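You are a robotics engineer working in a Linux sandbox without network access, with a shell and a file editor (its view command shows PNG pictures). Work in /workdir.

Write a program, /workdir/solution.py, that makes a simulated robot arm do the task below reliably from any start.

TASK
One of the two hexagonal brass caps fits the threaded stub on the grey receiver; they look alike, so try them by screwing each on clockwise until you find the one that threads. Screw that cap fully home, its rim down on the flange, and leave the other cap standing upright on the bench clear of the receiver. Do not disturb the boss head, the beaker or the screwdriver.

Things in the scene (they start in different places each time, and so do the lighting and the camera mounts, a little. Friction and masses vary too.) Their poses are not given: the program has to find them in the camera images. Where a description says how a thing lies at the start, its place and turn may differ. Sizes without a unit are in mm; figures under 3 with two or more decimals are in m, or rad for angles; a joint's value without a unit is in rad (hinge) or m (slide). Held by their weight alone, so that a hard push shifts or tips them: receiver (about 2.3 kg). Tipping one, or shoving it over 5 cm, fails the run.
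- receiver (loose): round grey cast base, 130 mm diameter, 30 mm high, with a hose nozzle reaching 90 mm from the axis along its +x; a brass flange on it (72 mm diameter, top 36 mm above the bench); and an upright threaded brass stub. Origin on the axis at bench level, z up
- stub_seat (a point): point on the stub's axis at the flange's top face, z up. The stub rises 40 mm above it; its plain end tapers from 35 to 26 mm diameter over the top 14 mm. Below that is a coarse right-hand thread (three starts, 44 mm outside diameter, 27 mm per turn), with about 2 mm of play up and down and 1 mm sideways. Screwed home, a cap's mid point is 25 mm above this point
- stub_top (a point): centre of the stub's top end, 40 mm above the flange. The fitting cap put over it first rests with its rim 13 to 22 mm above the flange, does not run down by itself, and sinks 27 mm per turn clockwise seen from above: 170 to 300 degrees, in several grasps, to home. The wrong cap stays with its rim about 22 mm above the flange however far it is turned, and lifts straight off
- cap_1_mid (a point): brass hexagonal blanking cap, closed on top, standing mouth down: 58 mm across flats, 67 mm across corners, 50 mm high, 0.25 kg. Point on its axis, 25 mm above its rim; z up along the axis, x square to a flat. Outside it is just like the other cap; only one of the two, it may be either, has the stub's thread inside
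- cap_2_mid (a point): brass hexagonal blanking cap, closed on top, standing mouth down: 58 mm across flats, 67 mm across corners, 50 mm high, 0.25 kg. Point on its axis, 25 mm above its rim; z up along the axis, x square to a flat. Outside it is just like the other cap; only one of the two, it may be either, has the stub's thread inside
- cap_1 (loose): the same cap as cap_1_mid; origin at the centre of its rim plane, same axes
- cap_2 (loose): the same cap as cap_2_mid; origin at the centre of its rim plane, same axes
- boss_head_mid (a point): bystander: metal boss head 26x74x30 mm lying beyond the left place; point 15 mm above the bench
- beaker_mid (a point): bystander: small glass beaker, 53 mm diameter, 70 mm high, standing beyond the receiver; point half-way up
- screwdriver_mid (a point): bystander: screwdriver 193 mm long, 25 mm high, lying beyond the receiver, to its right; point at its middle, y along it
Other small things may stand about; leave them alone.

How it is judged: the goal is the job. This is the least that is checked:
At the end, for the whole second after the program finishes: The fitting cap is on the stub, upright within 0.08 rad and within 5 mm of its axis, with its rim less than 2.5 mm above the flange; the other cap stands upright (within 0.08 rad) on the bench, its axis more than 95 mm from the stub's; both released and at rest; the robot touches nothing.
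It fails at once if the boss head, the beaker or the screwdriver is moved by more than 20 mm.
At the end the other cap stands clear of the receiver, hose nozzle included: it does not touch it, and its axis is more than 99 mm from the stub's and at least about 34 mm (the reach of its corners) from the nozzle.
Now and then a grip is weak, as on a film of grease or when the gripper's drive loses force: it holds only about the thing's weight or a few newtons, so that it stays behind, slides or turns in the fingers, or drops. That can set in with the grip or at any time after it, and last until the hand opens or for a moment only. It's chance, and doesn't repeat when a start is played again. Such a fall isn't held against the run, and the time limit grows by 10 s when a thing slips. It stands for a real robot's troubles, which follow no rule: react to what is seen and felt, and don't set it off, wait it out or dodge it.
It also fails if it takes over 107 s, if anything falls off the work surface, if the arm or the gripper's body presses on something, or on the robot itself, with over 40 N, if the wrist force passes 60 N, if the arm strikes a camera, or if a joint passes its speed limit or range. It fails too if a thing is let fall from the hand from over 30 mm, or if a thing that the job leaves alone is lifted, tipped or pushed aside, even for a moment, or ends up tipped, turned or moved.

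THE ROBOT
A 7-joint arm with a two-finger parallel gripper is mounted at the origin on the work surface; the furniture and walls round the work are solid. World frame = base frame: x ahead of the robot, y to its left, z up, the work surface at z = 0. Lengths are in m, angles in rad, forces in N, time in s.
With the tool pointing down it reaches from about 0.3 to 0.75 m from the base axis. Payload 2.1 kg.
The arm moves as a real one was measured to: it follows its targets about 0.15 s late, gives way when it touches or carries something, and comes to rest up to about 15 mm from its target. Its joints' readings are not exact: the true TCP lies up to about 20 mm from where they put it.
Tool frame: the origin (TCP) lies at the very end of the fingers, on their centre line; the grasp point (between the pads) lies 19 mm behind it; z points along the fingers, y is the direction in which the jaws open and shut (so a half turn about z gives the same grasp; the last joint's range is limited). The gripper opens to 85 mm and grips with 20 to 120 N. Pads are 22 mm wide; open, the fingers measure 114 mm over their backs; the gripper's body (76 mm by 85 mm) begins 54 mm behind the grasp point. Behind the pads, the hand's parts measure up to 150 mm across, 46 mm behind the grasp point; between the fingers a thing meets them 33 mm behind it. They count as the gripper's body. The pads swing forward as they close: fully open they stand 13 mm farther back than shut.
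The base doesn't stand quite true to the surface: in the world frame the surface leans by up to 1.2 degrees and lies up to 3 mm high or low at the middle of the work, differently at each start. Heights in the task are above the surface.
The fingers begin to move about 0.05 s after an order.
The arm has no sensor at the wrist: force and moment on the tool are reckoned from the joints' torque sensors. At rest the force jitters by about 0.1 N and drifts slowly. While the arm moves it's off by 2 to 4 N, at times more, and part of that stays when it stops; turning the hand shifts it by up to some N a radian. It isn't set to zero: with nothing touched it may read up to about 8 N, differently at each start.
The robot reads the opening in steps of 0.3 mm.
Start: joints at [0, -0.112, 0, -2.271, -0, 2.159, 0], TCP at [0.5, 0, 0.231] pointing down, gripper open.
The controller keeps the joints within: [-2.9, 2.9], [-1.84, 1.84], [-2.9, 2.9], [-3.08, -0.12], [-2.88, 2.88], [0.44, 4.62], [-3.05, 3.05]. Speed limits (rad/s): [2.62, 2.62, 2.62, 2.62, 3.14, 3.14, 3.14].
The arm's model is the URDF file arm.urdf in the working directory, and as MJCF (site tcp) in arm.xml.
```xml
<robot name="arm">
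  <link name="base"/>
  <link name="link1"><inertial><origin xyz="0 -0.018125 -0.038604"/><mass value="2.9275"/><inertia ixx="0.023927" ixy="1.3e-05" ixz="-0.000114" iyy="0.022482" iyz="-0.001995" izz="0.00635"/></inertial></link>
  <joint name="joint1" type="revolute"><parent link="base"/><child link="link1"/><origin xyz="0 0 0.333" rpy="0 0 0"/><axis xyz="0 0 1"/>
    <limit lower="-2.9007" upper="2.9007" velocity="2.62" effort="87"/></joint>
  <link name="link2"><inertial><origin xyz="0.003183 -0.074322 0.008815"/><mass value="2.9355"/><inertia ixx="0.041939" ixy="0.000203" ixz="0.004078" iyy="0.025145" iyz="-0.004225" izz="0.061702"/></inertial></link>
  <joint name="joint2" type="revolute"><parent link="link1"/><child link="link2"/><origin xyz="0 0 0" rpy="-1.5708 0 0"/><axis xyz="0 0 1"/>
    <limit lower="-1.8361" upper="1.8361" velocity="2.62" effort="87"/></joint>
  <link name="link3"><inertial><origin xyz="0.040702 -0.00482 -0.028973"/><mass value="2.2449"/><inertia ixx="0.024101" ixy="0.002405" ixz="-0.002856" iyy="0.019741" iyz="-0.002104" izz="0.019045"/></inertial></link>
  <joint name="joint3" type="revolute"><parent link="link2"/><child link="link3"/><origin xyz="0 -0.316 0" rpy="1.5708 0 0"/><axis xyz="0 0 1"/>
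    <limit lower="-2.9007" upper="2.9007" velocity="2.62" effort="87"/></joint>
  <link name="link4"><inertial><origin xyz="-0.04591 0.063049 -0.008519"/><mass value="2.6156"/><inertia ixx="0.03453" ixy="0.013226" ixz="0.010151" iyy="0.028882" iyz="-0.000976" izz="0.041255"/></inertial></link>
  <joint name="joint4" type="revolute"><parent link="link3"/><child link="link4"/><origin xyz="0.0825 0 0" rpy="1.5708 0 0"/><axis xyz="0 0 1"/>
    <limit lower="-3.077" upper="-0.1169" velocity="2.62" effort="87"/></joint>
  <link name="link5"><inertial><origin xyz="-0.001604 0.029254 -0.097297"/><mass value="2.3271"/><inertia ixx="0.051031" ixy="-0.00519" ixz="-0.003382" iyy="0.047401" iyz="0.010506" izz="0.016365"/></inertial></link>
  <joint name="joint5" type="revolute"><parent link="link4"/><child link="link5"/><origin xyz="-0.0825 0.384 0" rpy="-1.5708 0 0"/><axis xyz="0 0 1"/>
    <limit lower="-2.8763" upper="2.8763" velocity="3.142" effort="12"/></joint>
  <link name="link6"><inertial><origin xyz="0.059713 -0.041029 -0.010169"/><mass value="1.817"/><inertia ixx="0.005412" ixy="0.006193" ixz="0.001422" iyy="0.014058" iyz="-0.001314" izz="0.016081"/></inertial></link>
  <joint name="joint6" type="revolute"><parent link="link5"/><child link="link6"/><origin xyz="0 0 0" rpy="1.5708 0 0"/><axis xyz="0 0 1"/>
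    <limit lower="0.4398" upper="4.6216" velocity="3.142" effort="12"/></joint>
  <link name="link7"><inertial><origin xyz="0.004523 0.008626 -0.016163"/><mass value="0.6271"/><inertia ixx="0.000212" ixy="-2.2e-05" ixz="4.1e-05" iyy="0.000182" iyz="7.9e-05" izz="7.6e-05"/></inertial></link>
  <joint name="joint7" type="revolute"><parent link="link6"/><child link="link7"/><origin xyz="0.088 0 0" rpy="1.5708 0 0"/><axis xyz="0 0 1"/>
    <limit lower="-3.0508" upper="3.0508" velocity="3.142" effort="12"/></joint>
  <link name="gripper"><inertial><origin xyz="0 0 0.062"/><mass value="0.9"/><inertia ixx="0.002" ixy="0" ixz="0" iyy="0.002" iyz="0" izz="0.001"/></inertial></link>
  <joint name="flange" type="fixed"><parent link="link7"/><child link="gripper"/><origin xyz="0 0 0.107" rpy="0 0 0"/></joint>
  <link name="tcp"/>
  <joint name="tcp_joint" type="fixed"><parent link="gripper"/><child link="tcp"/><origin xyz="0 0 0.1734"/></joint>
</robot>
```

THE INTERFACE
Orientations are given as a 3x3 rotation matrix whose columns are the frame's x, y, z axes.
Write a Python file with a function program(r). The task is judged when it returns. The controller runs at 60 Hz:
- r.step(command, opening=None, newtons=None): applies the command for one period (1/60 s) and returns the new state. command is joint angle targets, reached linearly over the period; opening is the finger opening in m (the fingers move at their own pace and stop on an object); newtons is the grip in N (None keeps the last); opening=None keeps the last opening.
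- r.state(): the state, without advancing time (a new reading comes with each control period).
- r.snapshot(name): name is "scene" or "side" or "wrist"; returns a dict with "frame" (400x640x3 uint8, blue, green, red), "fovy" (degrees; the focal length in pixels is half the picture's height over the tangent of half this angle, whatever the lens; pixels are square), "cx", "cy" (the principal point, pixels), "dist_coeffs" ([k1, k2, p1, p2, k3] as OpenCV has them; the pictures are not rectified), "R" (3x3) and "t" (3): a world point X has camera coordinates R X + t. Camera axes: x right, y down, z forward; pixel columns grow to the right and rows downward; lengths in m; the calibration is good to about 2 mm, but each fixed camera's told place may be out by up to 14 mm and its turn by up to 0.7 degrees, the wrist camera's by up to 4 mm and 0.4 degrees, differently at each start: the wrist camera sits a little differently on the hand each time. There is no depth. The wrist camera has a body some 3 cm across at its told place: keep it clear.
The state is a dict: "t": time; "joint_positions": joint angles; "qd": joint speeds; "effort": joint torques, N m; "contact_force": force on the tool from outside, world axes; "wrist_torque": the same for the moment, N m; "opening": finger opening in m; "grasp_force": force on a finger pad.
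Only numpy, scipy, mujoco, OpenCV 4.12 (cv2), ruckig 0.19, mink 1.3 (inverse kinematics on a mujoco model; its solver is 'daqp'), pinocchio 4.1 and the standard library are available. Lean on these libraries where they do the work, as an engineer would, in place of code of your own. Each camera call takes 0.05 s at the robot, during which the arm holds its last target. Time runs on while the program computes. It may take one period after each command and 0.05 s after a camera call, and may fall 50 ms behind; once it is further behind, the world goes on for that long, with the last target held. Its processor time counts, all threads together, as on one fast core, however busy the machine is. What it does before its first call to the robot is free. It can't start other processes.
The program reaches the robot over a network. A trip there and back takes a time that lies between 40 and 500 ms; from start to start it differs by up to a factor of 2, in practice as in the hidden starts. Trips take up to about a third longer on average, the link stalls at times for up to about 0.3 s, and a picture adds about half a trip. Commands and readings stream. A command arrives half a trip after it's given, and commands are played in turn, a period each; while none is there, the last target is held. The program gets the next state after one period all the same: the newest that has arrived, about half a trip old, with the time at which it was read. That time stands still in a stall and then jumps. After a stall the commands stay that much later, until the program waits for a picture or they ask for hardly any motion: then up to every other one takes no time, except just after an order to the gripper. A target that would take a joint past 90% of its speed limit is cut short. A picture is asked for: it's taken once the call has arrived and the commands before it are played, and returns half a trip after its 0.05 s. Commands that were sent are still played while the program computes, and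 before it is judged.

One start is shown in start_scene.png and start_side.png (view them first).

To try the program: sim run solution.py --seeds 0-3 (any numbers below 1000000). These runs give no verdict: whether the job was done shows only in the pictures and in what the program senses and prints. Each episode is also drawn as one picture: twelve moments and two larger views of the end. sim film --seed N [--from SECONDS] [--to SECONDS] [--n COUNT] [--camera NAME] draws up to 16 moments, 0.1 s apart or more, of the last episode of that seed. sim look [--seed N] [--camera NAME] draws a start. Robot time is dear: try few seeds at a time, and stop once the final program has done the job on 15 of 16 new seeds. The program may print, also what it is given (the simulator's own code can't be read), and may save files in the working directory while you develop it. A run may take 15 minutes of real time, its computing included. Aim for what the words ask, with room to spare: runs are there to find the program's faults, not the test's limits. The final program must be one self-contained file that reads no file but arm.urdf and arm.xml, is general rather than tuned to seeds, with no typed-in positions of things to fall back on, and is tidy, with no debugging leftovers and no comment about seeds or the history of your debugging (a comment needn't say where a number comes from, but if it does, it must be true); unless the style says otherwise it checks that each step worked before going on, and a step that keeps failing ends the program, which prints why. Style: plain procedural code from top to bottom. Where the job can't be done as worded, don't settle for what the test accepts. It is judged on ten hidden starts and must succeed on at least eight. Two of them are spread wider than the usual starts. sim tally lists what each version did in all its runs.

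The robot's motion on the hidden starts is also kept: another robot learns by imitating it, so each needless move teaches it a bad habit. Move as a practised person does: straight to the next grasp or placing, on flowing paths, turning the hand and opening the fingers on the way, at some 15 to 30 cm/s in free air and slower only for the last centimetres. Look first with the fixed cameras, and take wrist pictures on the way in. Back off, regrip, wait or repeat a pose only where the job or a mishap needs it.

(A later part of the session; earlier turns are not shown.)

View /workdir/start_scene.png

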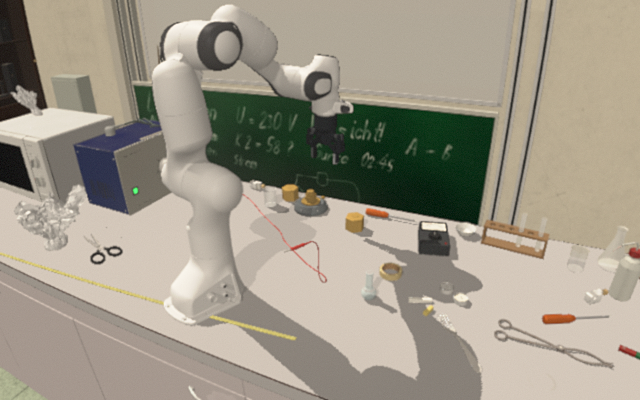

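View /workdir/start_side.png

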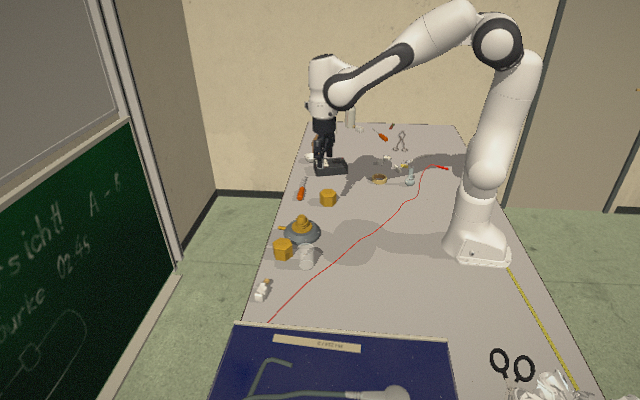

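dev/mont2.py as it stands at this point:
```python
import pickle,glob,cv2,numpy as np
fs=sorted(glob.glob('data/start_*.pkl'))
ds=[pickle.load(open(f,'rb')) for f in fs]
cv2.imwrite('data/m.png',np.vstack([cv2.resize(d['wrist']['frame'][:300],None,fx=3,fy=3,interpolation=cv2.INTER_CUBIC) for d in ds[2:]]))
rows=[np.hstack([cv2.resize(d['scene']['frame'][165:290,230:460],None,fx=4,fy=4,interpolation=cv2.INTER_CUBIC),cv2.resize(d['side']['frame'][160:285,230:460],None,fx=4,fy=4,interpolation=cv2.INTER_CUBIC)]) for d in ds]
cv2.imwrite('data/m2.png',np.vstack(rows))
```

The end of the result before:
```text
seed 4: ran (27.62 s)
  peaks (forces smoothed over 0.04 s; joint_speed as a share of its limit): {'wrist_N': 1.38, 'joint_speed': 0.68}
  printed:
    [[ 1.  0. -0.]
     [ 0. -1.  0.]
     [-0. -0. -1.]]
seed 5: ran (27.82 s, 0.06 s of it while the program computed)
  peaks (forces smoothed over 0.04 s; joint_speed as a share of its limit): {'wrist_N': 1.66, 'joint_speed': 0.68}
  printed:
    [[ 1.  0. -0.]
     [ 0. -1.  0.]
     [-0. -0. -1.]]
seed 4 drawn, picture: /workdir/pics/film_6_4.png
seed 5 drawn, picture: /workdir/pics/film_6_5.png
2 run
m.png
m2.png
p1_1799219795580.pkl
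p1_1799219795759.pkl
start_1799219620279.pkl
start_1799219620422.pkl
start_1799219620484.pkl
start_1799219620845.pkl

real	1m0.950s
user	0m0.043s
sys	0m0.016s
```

```bash
cd /workdir; python3 -c "import matplotlib" ; cat > dev/plot.py <<'E'
import cv2,numpy as np
COL=[(0,0,220),(0,150,0),(220,0,0),(0,160,200),(180,0,180),(160,160,0),(0,0,0)]
def panel(t,Y,title,W=1800,H=220,lim=None):
    Y=np.asarray(Y,float); Y=Y[:,None] if Y.ndim==1 else Y
    im=np.full((H,W,3),255,np.uint8); lo,hi=lim or (np.nanmin(Y),np.nanmax(Y)); hi=max(hi,lo+1e-9)
    X=lambda t_:60+(t_-t[0])/(t[-1]-t[0])*(W-70); F=lambda y:H-15-(y-lo)/(hi-lo)*(H-30)
    st=10**np.floor(np.log10((hi-lo)/2.5)); st*= 5 if (hi-lo)/st>16 else 2 if (hi-lo)/st>8 else 1
    for v in np.arange(np.ceil(lo/st)*st,hi,st):
        cv2.line(im,(60,int(F(v))),(W,int(F(v))),(215,215,215)); cv2.putText(im,'%.4g'%round(v,6),(2,int(F(v))+4),0,.4,(0,0,0))
    for v in np.arange(np.ceil(t[0]),t[-1],1):
        cv2.line(im,(int(X(v)),0),(int(X(v)),H),(225,225,225)); cv2.putText(im,'%d'%v,(int(X(v)),H-2),0,.35,(0,0,0))
    for j in range(Y.shape[1]):
        cv2.polylines(im,[np.c_[X(t),F(np.clip(Y[:,j],lo,hi))].astype(np.int32)],False,COL[j%7],1,cv2.LINE_AA)
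    cv2.putText(im,title,(70,14),0,.5,(0,0,0)); return im
def save(f,ps): cv2.imwrite(f,np.vstack(ps))
E
cat > dev/an1.py <<'E'
import pickle,glob,sys,numpy as np,mujoco
sys.path.insert(0,'dev'); from plot import *
from scipy.spatial.transform import Rotation as Rot
M=mujoco.MjModel.from_xml_path('arm.xml');D=mujoco.MjData(M)
def fk(q):
    D.qpos[:]=q;mujoco.mj_kinematics(M,D);return D.site_xpos[0].copy(),D.site_xmat[0].reshape(3,3).copy()
f=sorted(glob.glob('data/p1_*'))[int(sys.argv[1])]
log,pics=pickle.load(open(f,'rb'))
t=np.array([l[2]['t'] for l in log]);qc=np.array([l[1] for l in log]);q=np.array([l[2]['joint_positions'] for l in log])
g=lambda k:np.array([l[2][k] for l in log])
pc=np.array([fk(a)[0] for a in qc]);p=np.array([fk(a)[0] for a in q])
re=np.array([Rot.from_matrix(fk(a)[1]@fk(b)[1].T).as_rotvec() for a,b in zip(q,qc)])
save('data/m.png',[panel(t,np.c_[pc-pc[0],p-pc[0]],'p'),panel(t,(p-pc)*1e3,'err mm',lim=(-20,20)),panel(t,np.degrees(re),'rot err',lim=(-3,3)),panel(t,q-qc,'qerr',lim=(-.04,.04)),panel(t,g('contact_force'),'F'),panel(t,g('wrist_torque'),'T'),panel(t,g('effort')[:,[4,6]],'eff 5,7'),panel(t,np.diff(t,prepend=t[0]),'dt',H=120)])
cv2.imwrite('data/m2.png',np.vstack([np.hstack([d['frame'] for d in pics[i:i+3]]) for i in (2,5)]))
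E
python3 dev/an1.py 0
```

View /workdir/data/m.png

View /workdir/data/m2.png

View /workdir/pics/film_6_4.png

```text
Traceback (most recent call last):
  File "<string>", line 1, in <module>
    import matplotlib
ModuleNotFoundError: No module named 'matplotlib'
```

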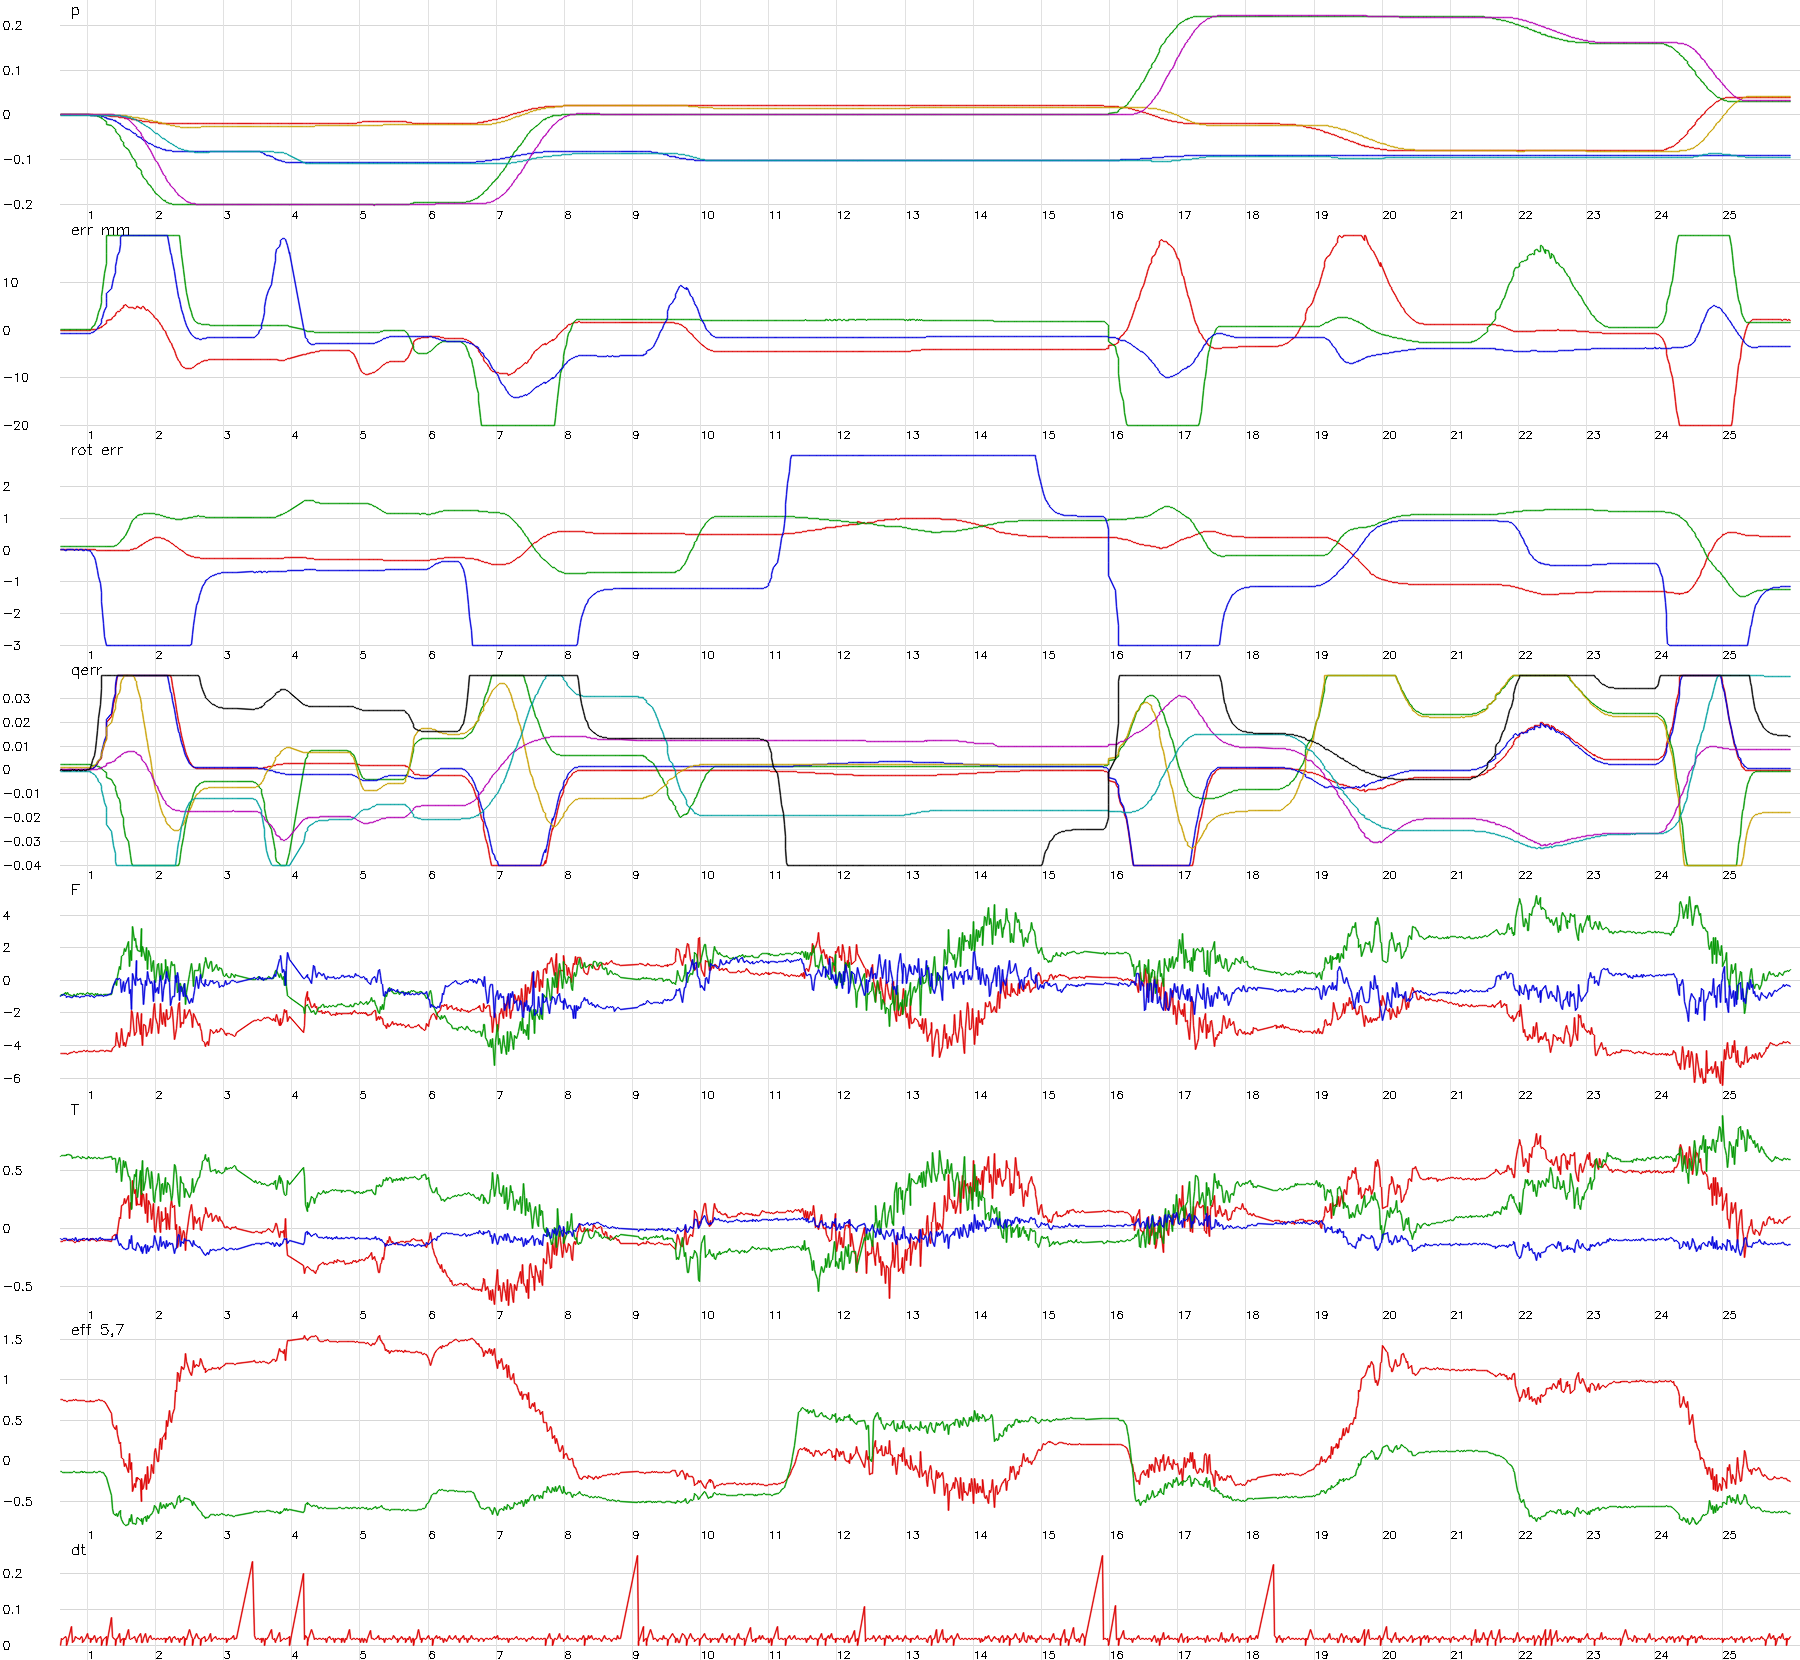

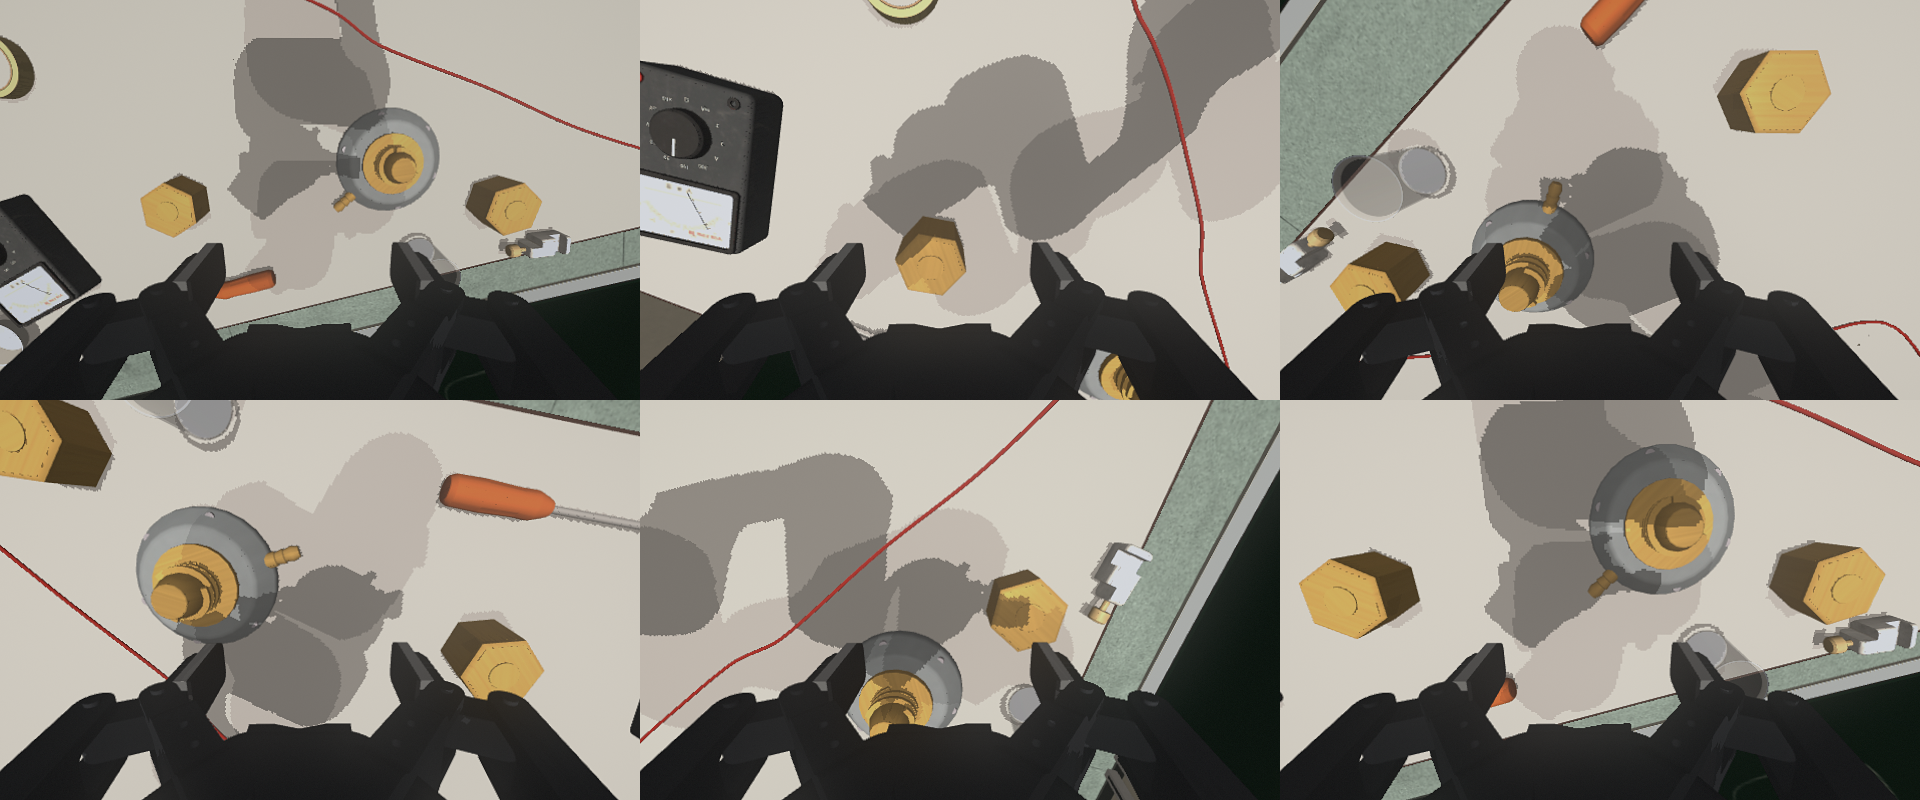

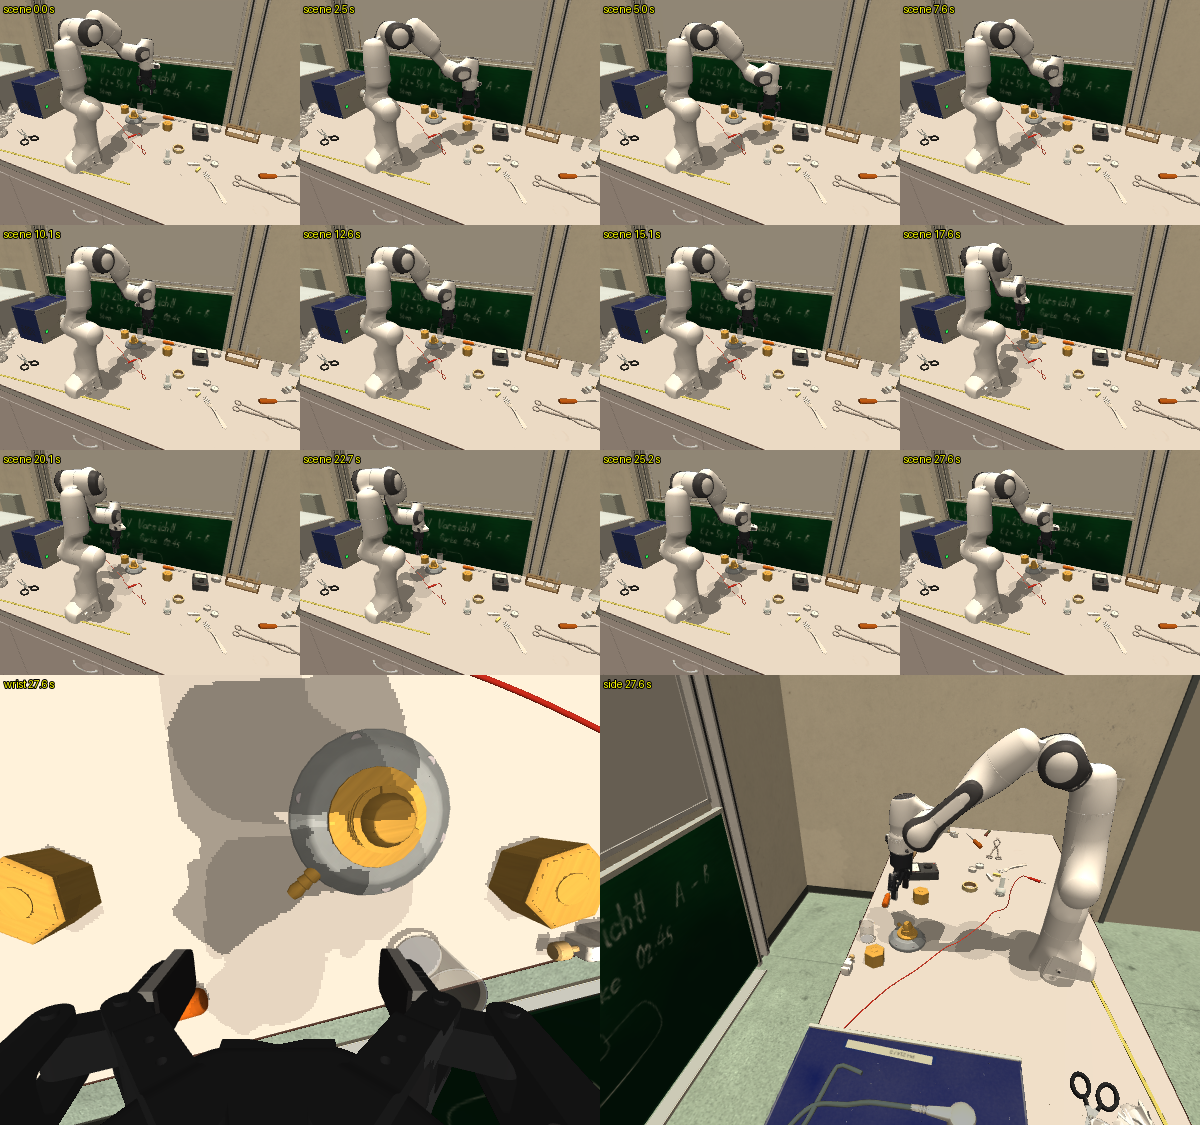

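```bash
cd /workdir; cat > dev/id1.py <<'E'
import pickle,glob,sys,numpy as np,mujoco
sys.path.insert(0,'dev'); from plot import *
np.set_printoptions(precision=3,suppress=True,linewidth=150)
M=mujoco.MjModel.from_xml_path('arm.xml');D=mujoco.MjData(M)
def dyn(q,body=False):
    D.qpos[:]=q;D.qvel[:]=0;mujoco.mj_forward(M,D);J=np.zeros((6,7))
    mujoco.mj_jac(M,D,J[:3],J[3:],D.site_xpos[0]-OFF*D.site_xmat[0].reshape(3,3)[:,2],M.site_bodyid[0]);return D.qfrc_bias.copy(),J
for OFF in (0,0.1,0.1734):
  A=[];b=[]
  for n,f in enumerate(sorted(glob.glob('data/p1_*'))):
    log,pics=pickle.load(open(f,'rb'))
    for i in range(30,len(log)):
        x,qc,s=log[i]
        if np.abs(log[i-25][1]-qc).max()>2e-3 or np.abs(s['qd']).max()>0.01: continue
        g,J=dyn(s['joint_positions']);e=qc-s['joint_positions']
        B=np.zeros((7,14));B[:,7*n:7*n+7]=np.eye(7)
        A.append(np.c_[np.diag(e),J[:3].T@J[:3]@e,J[3:].T@J[3:]@e,B]);b.append(s['effort']-g)
  A=np.vstack(A);b=np.hstack(b);w=np.linalg.lstsq(A,b,rcond=None)[0]
  print(OFF,len(b)//7,w[:9],(A@w-b).reshape(-1,7).std(0))
E
python3 dev/id1.py
```

```text
0 619 [325.472  48.195 416.098  70.277  36.433  20.321   7.459  35.009  -0.232] [1.219 0.615 1.316 0.67  0.391 0.386 0.486]
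0.1 619 [268.458  39.386 269.83   56.574  32.081  19.551   4.083 467.145   5.263] [1.181 0.534 1.275 0.729 0.385 0.385 0.487]
0.1734 619 [ 121.037   10.4    163.504   23.987   28.035   21.784   -0.681 1101.076   13.017] [1.114 0.477 1.122 0.741 0.412 0.398 0.499]
```

```bash
cd /workdir; cat > dev/id2.py <<'E'
import pickle,glob,sys,numpy as np,mujoco
sys.path.insert(0,'dev'); from plot import *
from scipy.ndimage import gaussian_filter1d as gf
np.set_printoptions(precision=3,suppress=True,linewidth=150)
M=mujoco.MjModel.from_xml_path('arm.xml');D=mujoco.MjData(M)
def dyn(q,OFF=.1734):
    D.qpos[:]=q;D.qvel[:]=0;mujoco.mj_forward(M,D);J=np.zeros((6,7));MM=np.zeros((7,7))
    mujoco.mj_jac(M,D,J[:3],J[3:],D.site_xpos[0]-OFF*D.site_xmat[0].reshape(3,3)[:,2],M.site_bodyid[0])
    for k in range(7):
        r=np.zeros(7);mujoco.mj_mulM(M,D,r,np.eye(7)[k]);MM[k]=r
    return D.qfrc_bias.copy(),J,MM
Kq=np.array([40,30,50,25,35,25,10.]);Kd=np.array([4,6,5,5,3,2,1.]);Kx=np.array([750]*3+[15]*3);Kxd=np.array([37]*3+[2]*3)
f=sorted(glob.glob('data/p1_*'))[int(sys.argv[1])]
log,pics=pickle.load(open(f,'rb'))
t=np.array([l[2]['t'] for l in log]);qc=np.array([l[1] for l in log]);g=lambda k:np.array([l[2][k] for l in log])
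q=g('joint_positions');qd=g('qd');ef=g('effort');qdd=gf(np.gradient(qd,axis=0)*60,2,axis=0)
dy=[dyn(a) for a in q]
for d in range(5,14):
    qcd=np.vstack([np.repeat(qc[:1],d,0),qc[:-d]])
    tau=np.array([(np.diag(Kq)+J.T@(Kx[:,None]*J))@(a-b)-(np.diag(Kd)+J.T@(Kxd[:,None]*J))@v-MM@ac for (gg,J,MM),a,b,v,ac in zip(dy,qcd,q,qd,qdd)])
    print(d,np.median(np.abs(tau),0),np.abs(tau).mean(0))
    if d==int(sys.argv[2]):
        G=np.array([x[0] for x in dy])
        save('data/m.png',[panel(t,np.c_[tau[:,j],np.tanh(qd[:,j]/.02),ef[:,j]-G[:,j]],'j%d tau,sign,eff-g'%(j+1),lim=(-3,3) if j<4 else (-1.5,1.5)) for j in range(7)])
E
python3 dev/id2.py 0 9
```

View /workdir/data/m.png

```text
5 [1.053 1.183 1.055 1.031 0.775 0.87  0.459] [3.512 1.744 3.541 1.365 1.335 0.759 2.41 ]
6 [1.015 1.149 0.992 1.023 0.771 0.871 0.458] [3.199 1.697 3.222 1.298 1.254 0.755 2.229]
7 [0.921 1.117 0.924 1.014 0.769 0.873 0.457] [2.886 1.649 2.903 1.232 1.174 0.751 2.047]
8 [0.837 1.087 0.847 1.007 0.766 0.878 0.456] [2.573 1.601 2.585 1.167 1.094 0.747 1.865]
9 [0.77  1.06  0.766 0.967 0.763 0.88  0.456] [2.26  1.555 2.266 1.104 1.016 0.744 1.683]
10 [0.707 1.04  0.683 0.948 0.758 0.88  0.455] [1.947 1.511 1.946 1.042 0.939 0.741 1.501]
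11 [0.627 1.033 0.609 0.943 0.727 0.88  0.455] [1.633 1.471 1.627 0.983 0.868 0.739 1.32 ]
12 [0.52  1.028 0.561 0.945 0.715 0.88  0.452] [1.32  1.44  1.307 0.929 0.812 0.739 1.138]
13 [0.461 1.007 0.435 0.932 0.712 0.878 0.444] [1.045 1.412 1.047 0.884 0.773 0.739 0.972]
```

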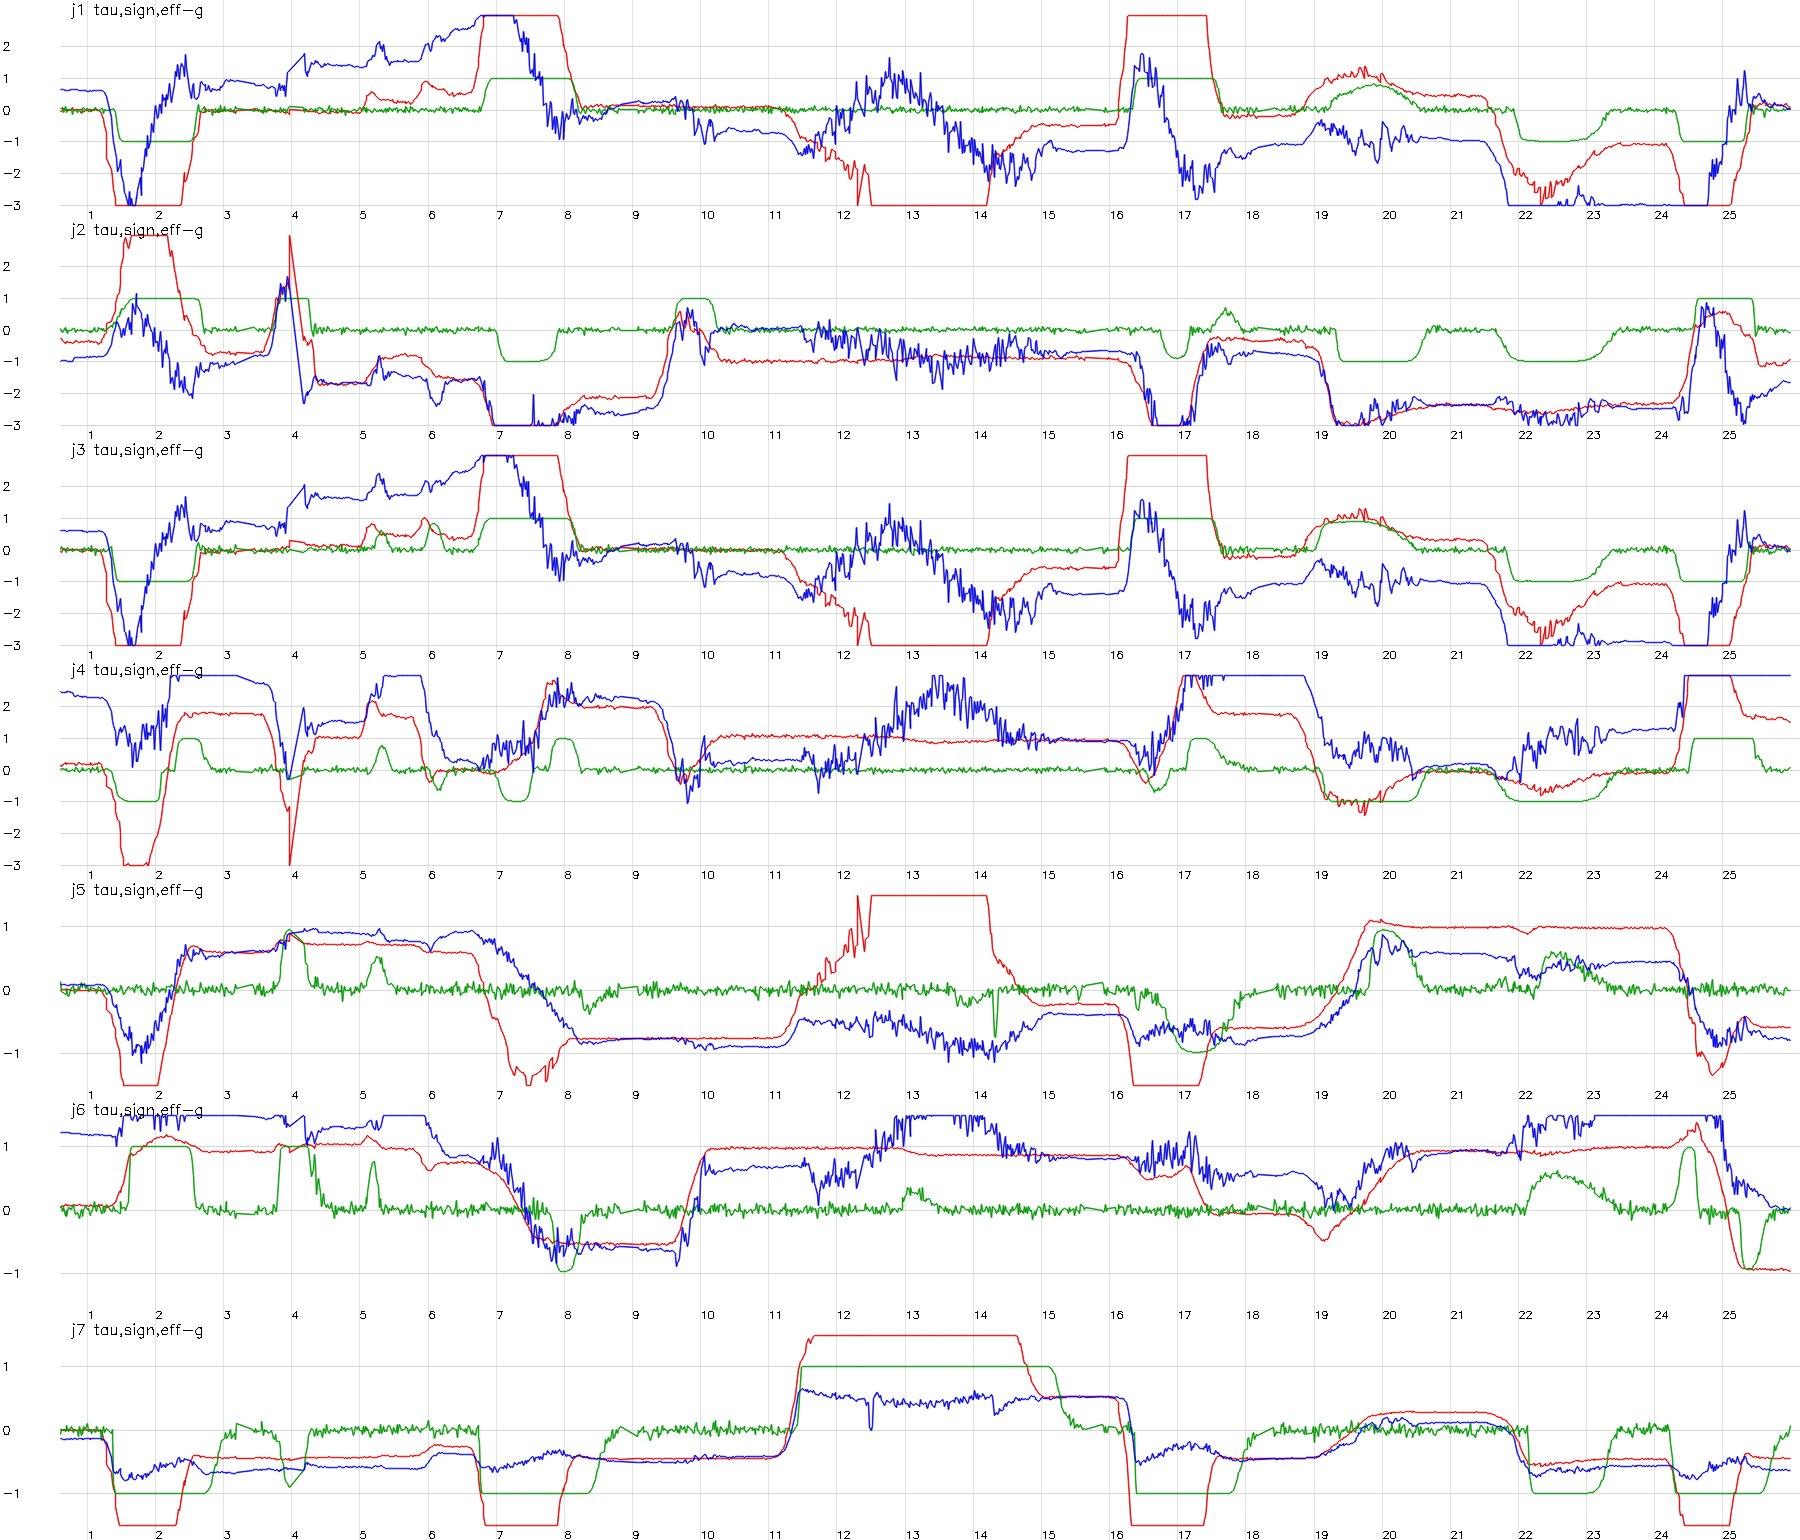

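```bash
cd /workdir; cat >> dev/id2.py <<'E'
print('---')
W=np.c_[g('contact_force'),g('wrist_torque')]
for d in range(12,20):
    qcd=np.vstack([np.repeat(qc[:1],d,0),qc[:-d]])
    tau=np.array([(np.diag(Kq)+J.T@(Kx[:,None]*J))@(a-b)-(np.diag(Kd)+J.T@(Kxd[:,None]*J))@v-MM@ac for (gg,J,MM),a,b,v,ac in zip(dy,qcd,q,qd,qdd)])
    print(d,np.abs(tau).mean(0))
    if d==int(sys.argv[3]):
        G=np.array([x[0] for x in dy]); E=np.array([dyn(a,0)[1].T@w for a,w in zip(q,W)])
        save('data/m.png',[panel(t,np.c_[tau[:,j],np.tanh(qd[:,j]/.02),ef[:,j]-G[:,j]+E[:,j]],'j%d tau,sign,eff-g+JtW'%(j+1),lim=(-3,3) if j<4 else (-1.5,1.5)) for j in range(7)])
        for j in range(7):
            print(j+1,[np.median(tau[m,j]).round(2) for m in ((qd[:,j]>.008)&(qd[:,j]<.06),(qd[:,j]<-.008)&(qd[:,j]>-.06))])
E
python3 dev/id2.py 1 9 15|sed -n '/---/,$p';python3 dev/id2.py 0 9 15|sed -n '/---/,$p'
```

View /workdir/data/m.png

```text
---
12 [0.997 1.431 0.971 0.914 0.711 0.739 0.944]
13 [0.781 1.397 0.778 0.858 0.675 0.739 0.779]
14 [0.75  1.376 0.759 0.827 0.659 0.74  0.697]
15 [0.847 1.367 0.865 0.835 0.671 0.742 0.693]
1 [np.float64(0.22), np.float64(-0.65)]
2 [np.float64(-0.3), np.float64(-2.46)]
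3 [np.float64(0.13), np.float64(-0.66)]
4 [np.float64(1.68), np.float64(-0.04)]
5 [np.float64(0.96), np.float64(-0.17)]
6 [np.float64(1.02), np.float64(-0.6)]
7 [np.float64(0.52), np.float64(-0.44)]
16 [1.013 1.378 1.038 0.873 0.7   0.745 0.743]
17 [1.212 1.398 1.245 0.924 0.743 0.749 0.815]
18 [1.439 1.421 1.479 0.979 0.793 0.754 0.901]
19 [1.685 1.445 1.729 1.036 0.849 0.759 1.001]
---
12 [1.32  1.44  1.307 0.929 0.812 0.739 1.138]
13 [1.045 1.412 1.047 0.884 0.773 0.739 0.972]
14 [0.889 1.392 0.895 0.861 0.748 0.74  0.877]
15 [0.788 1.403 0.805 0.871 0.734 0.743 0.817]
1 [np.float64(0.18), np.float64(-0.65)]
2 [np.float64(-0.47), np.float64(-2.45)]
3 [np.float64(0.1), np.float64(-0.58)]
4 [np.float64(1.8), np.float64(0.01)]
5 [np.float64(0.95), np.float64(-0.71)]
6 [np.float64(1.02), np.float64(-0.59)]
7 [np.float64(0.52), np.float64(-0.44)]
16 [0.765 1.424 0.796 0.909 0.733 0.746 0.784]
17 [0.877 1.446 0.929 0.959 0.741 0.751 0.785]
18 [1.097 1.468 1.156 1.012 0.76  0.756 0.846]
19 [1.346 1.491 1.407 1.067 0.8   0.762 0.931]
```

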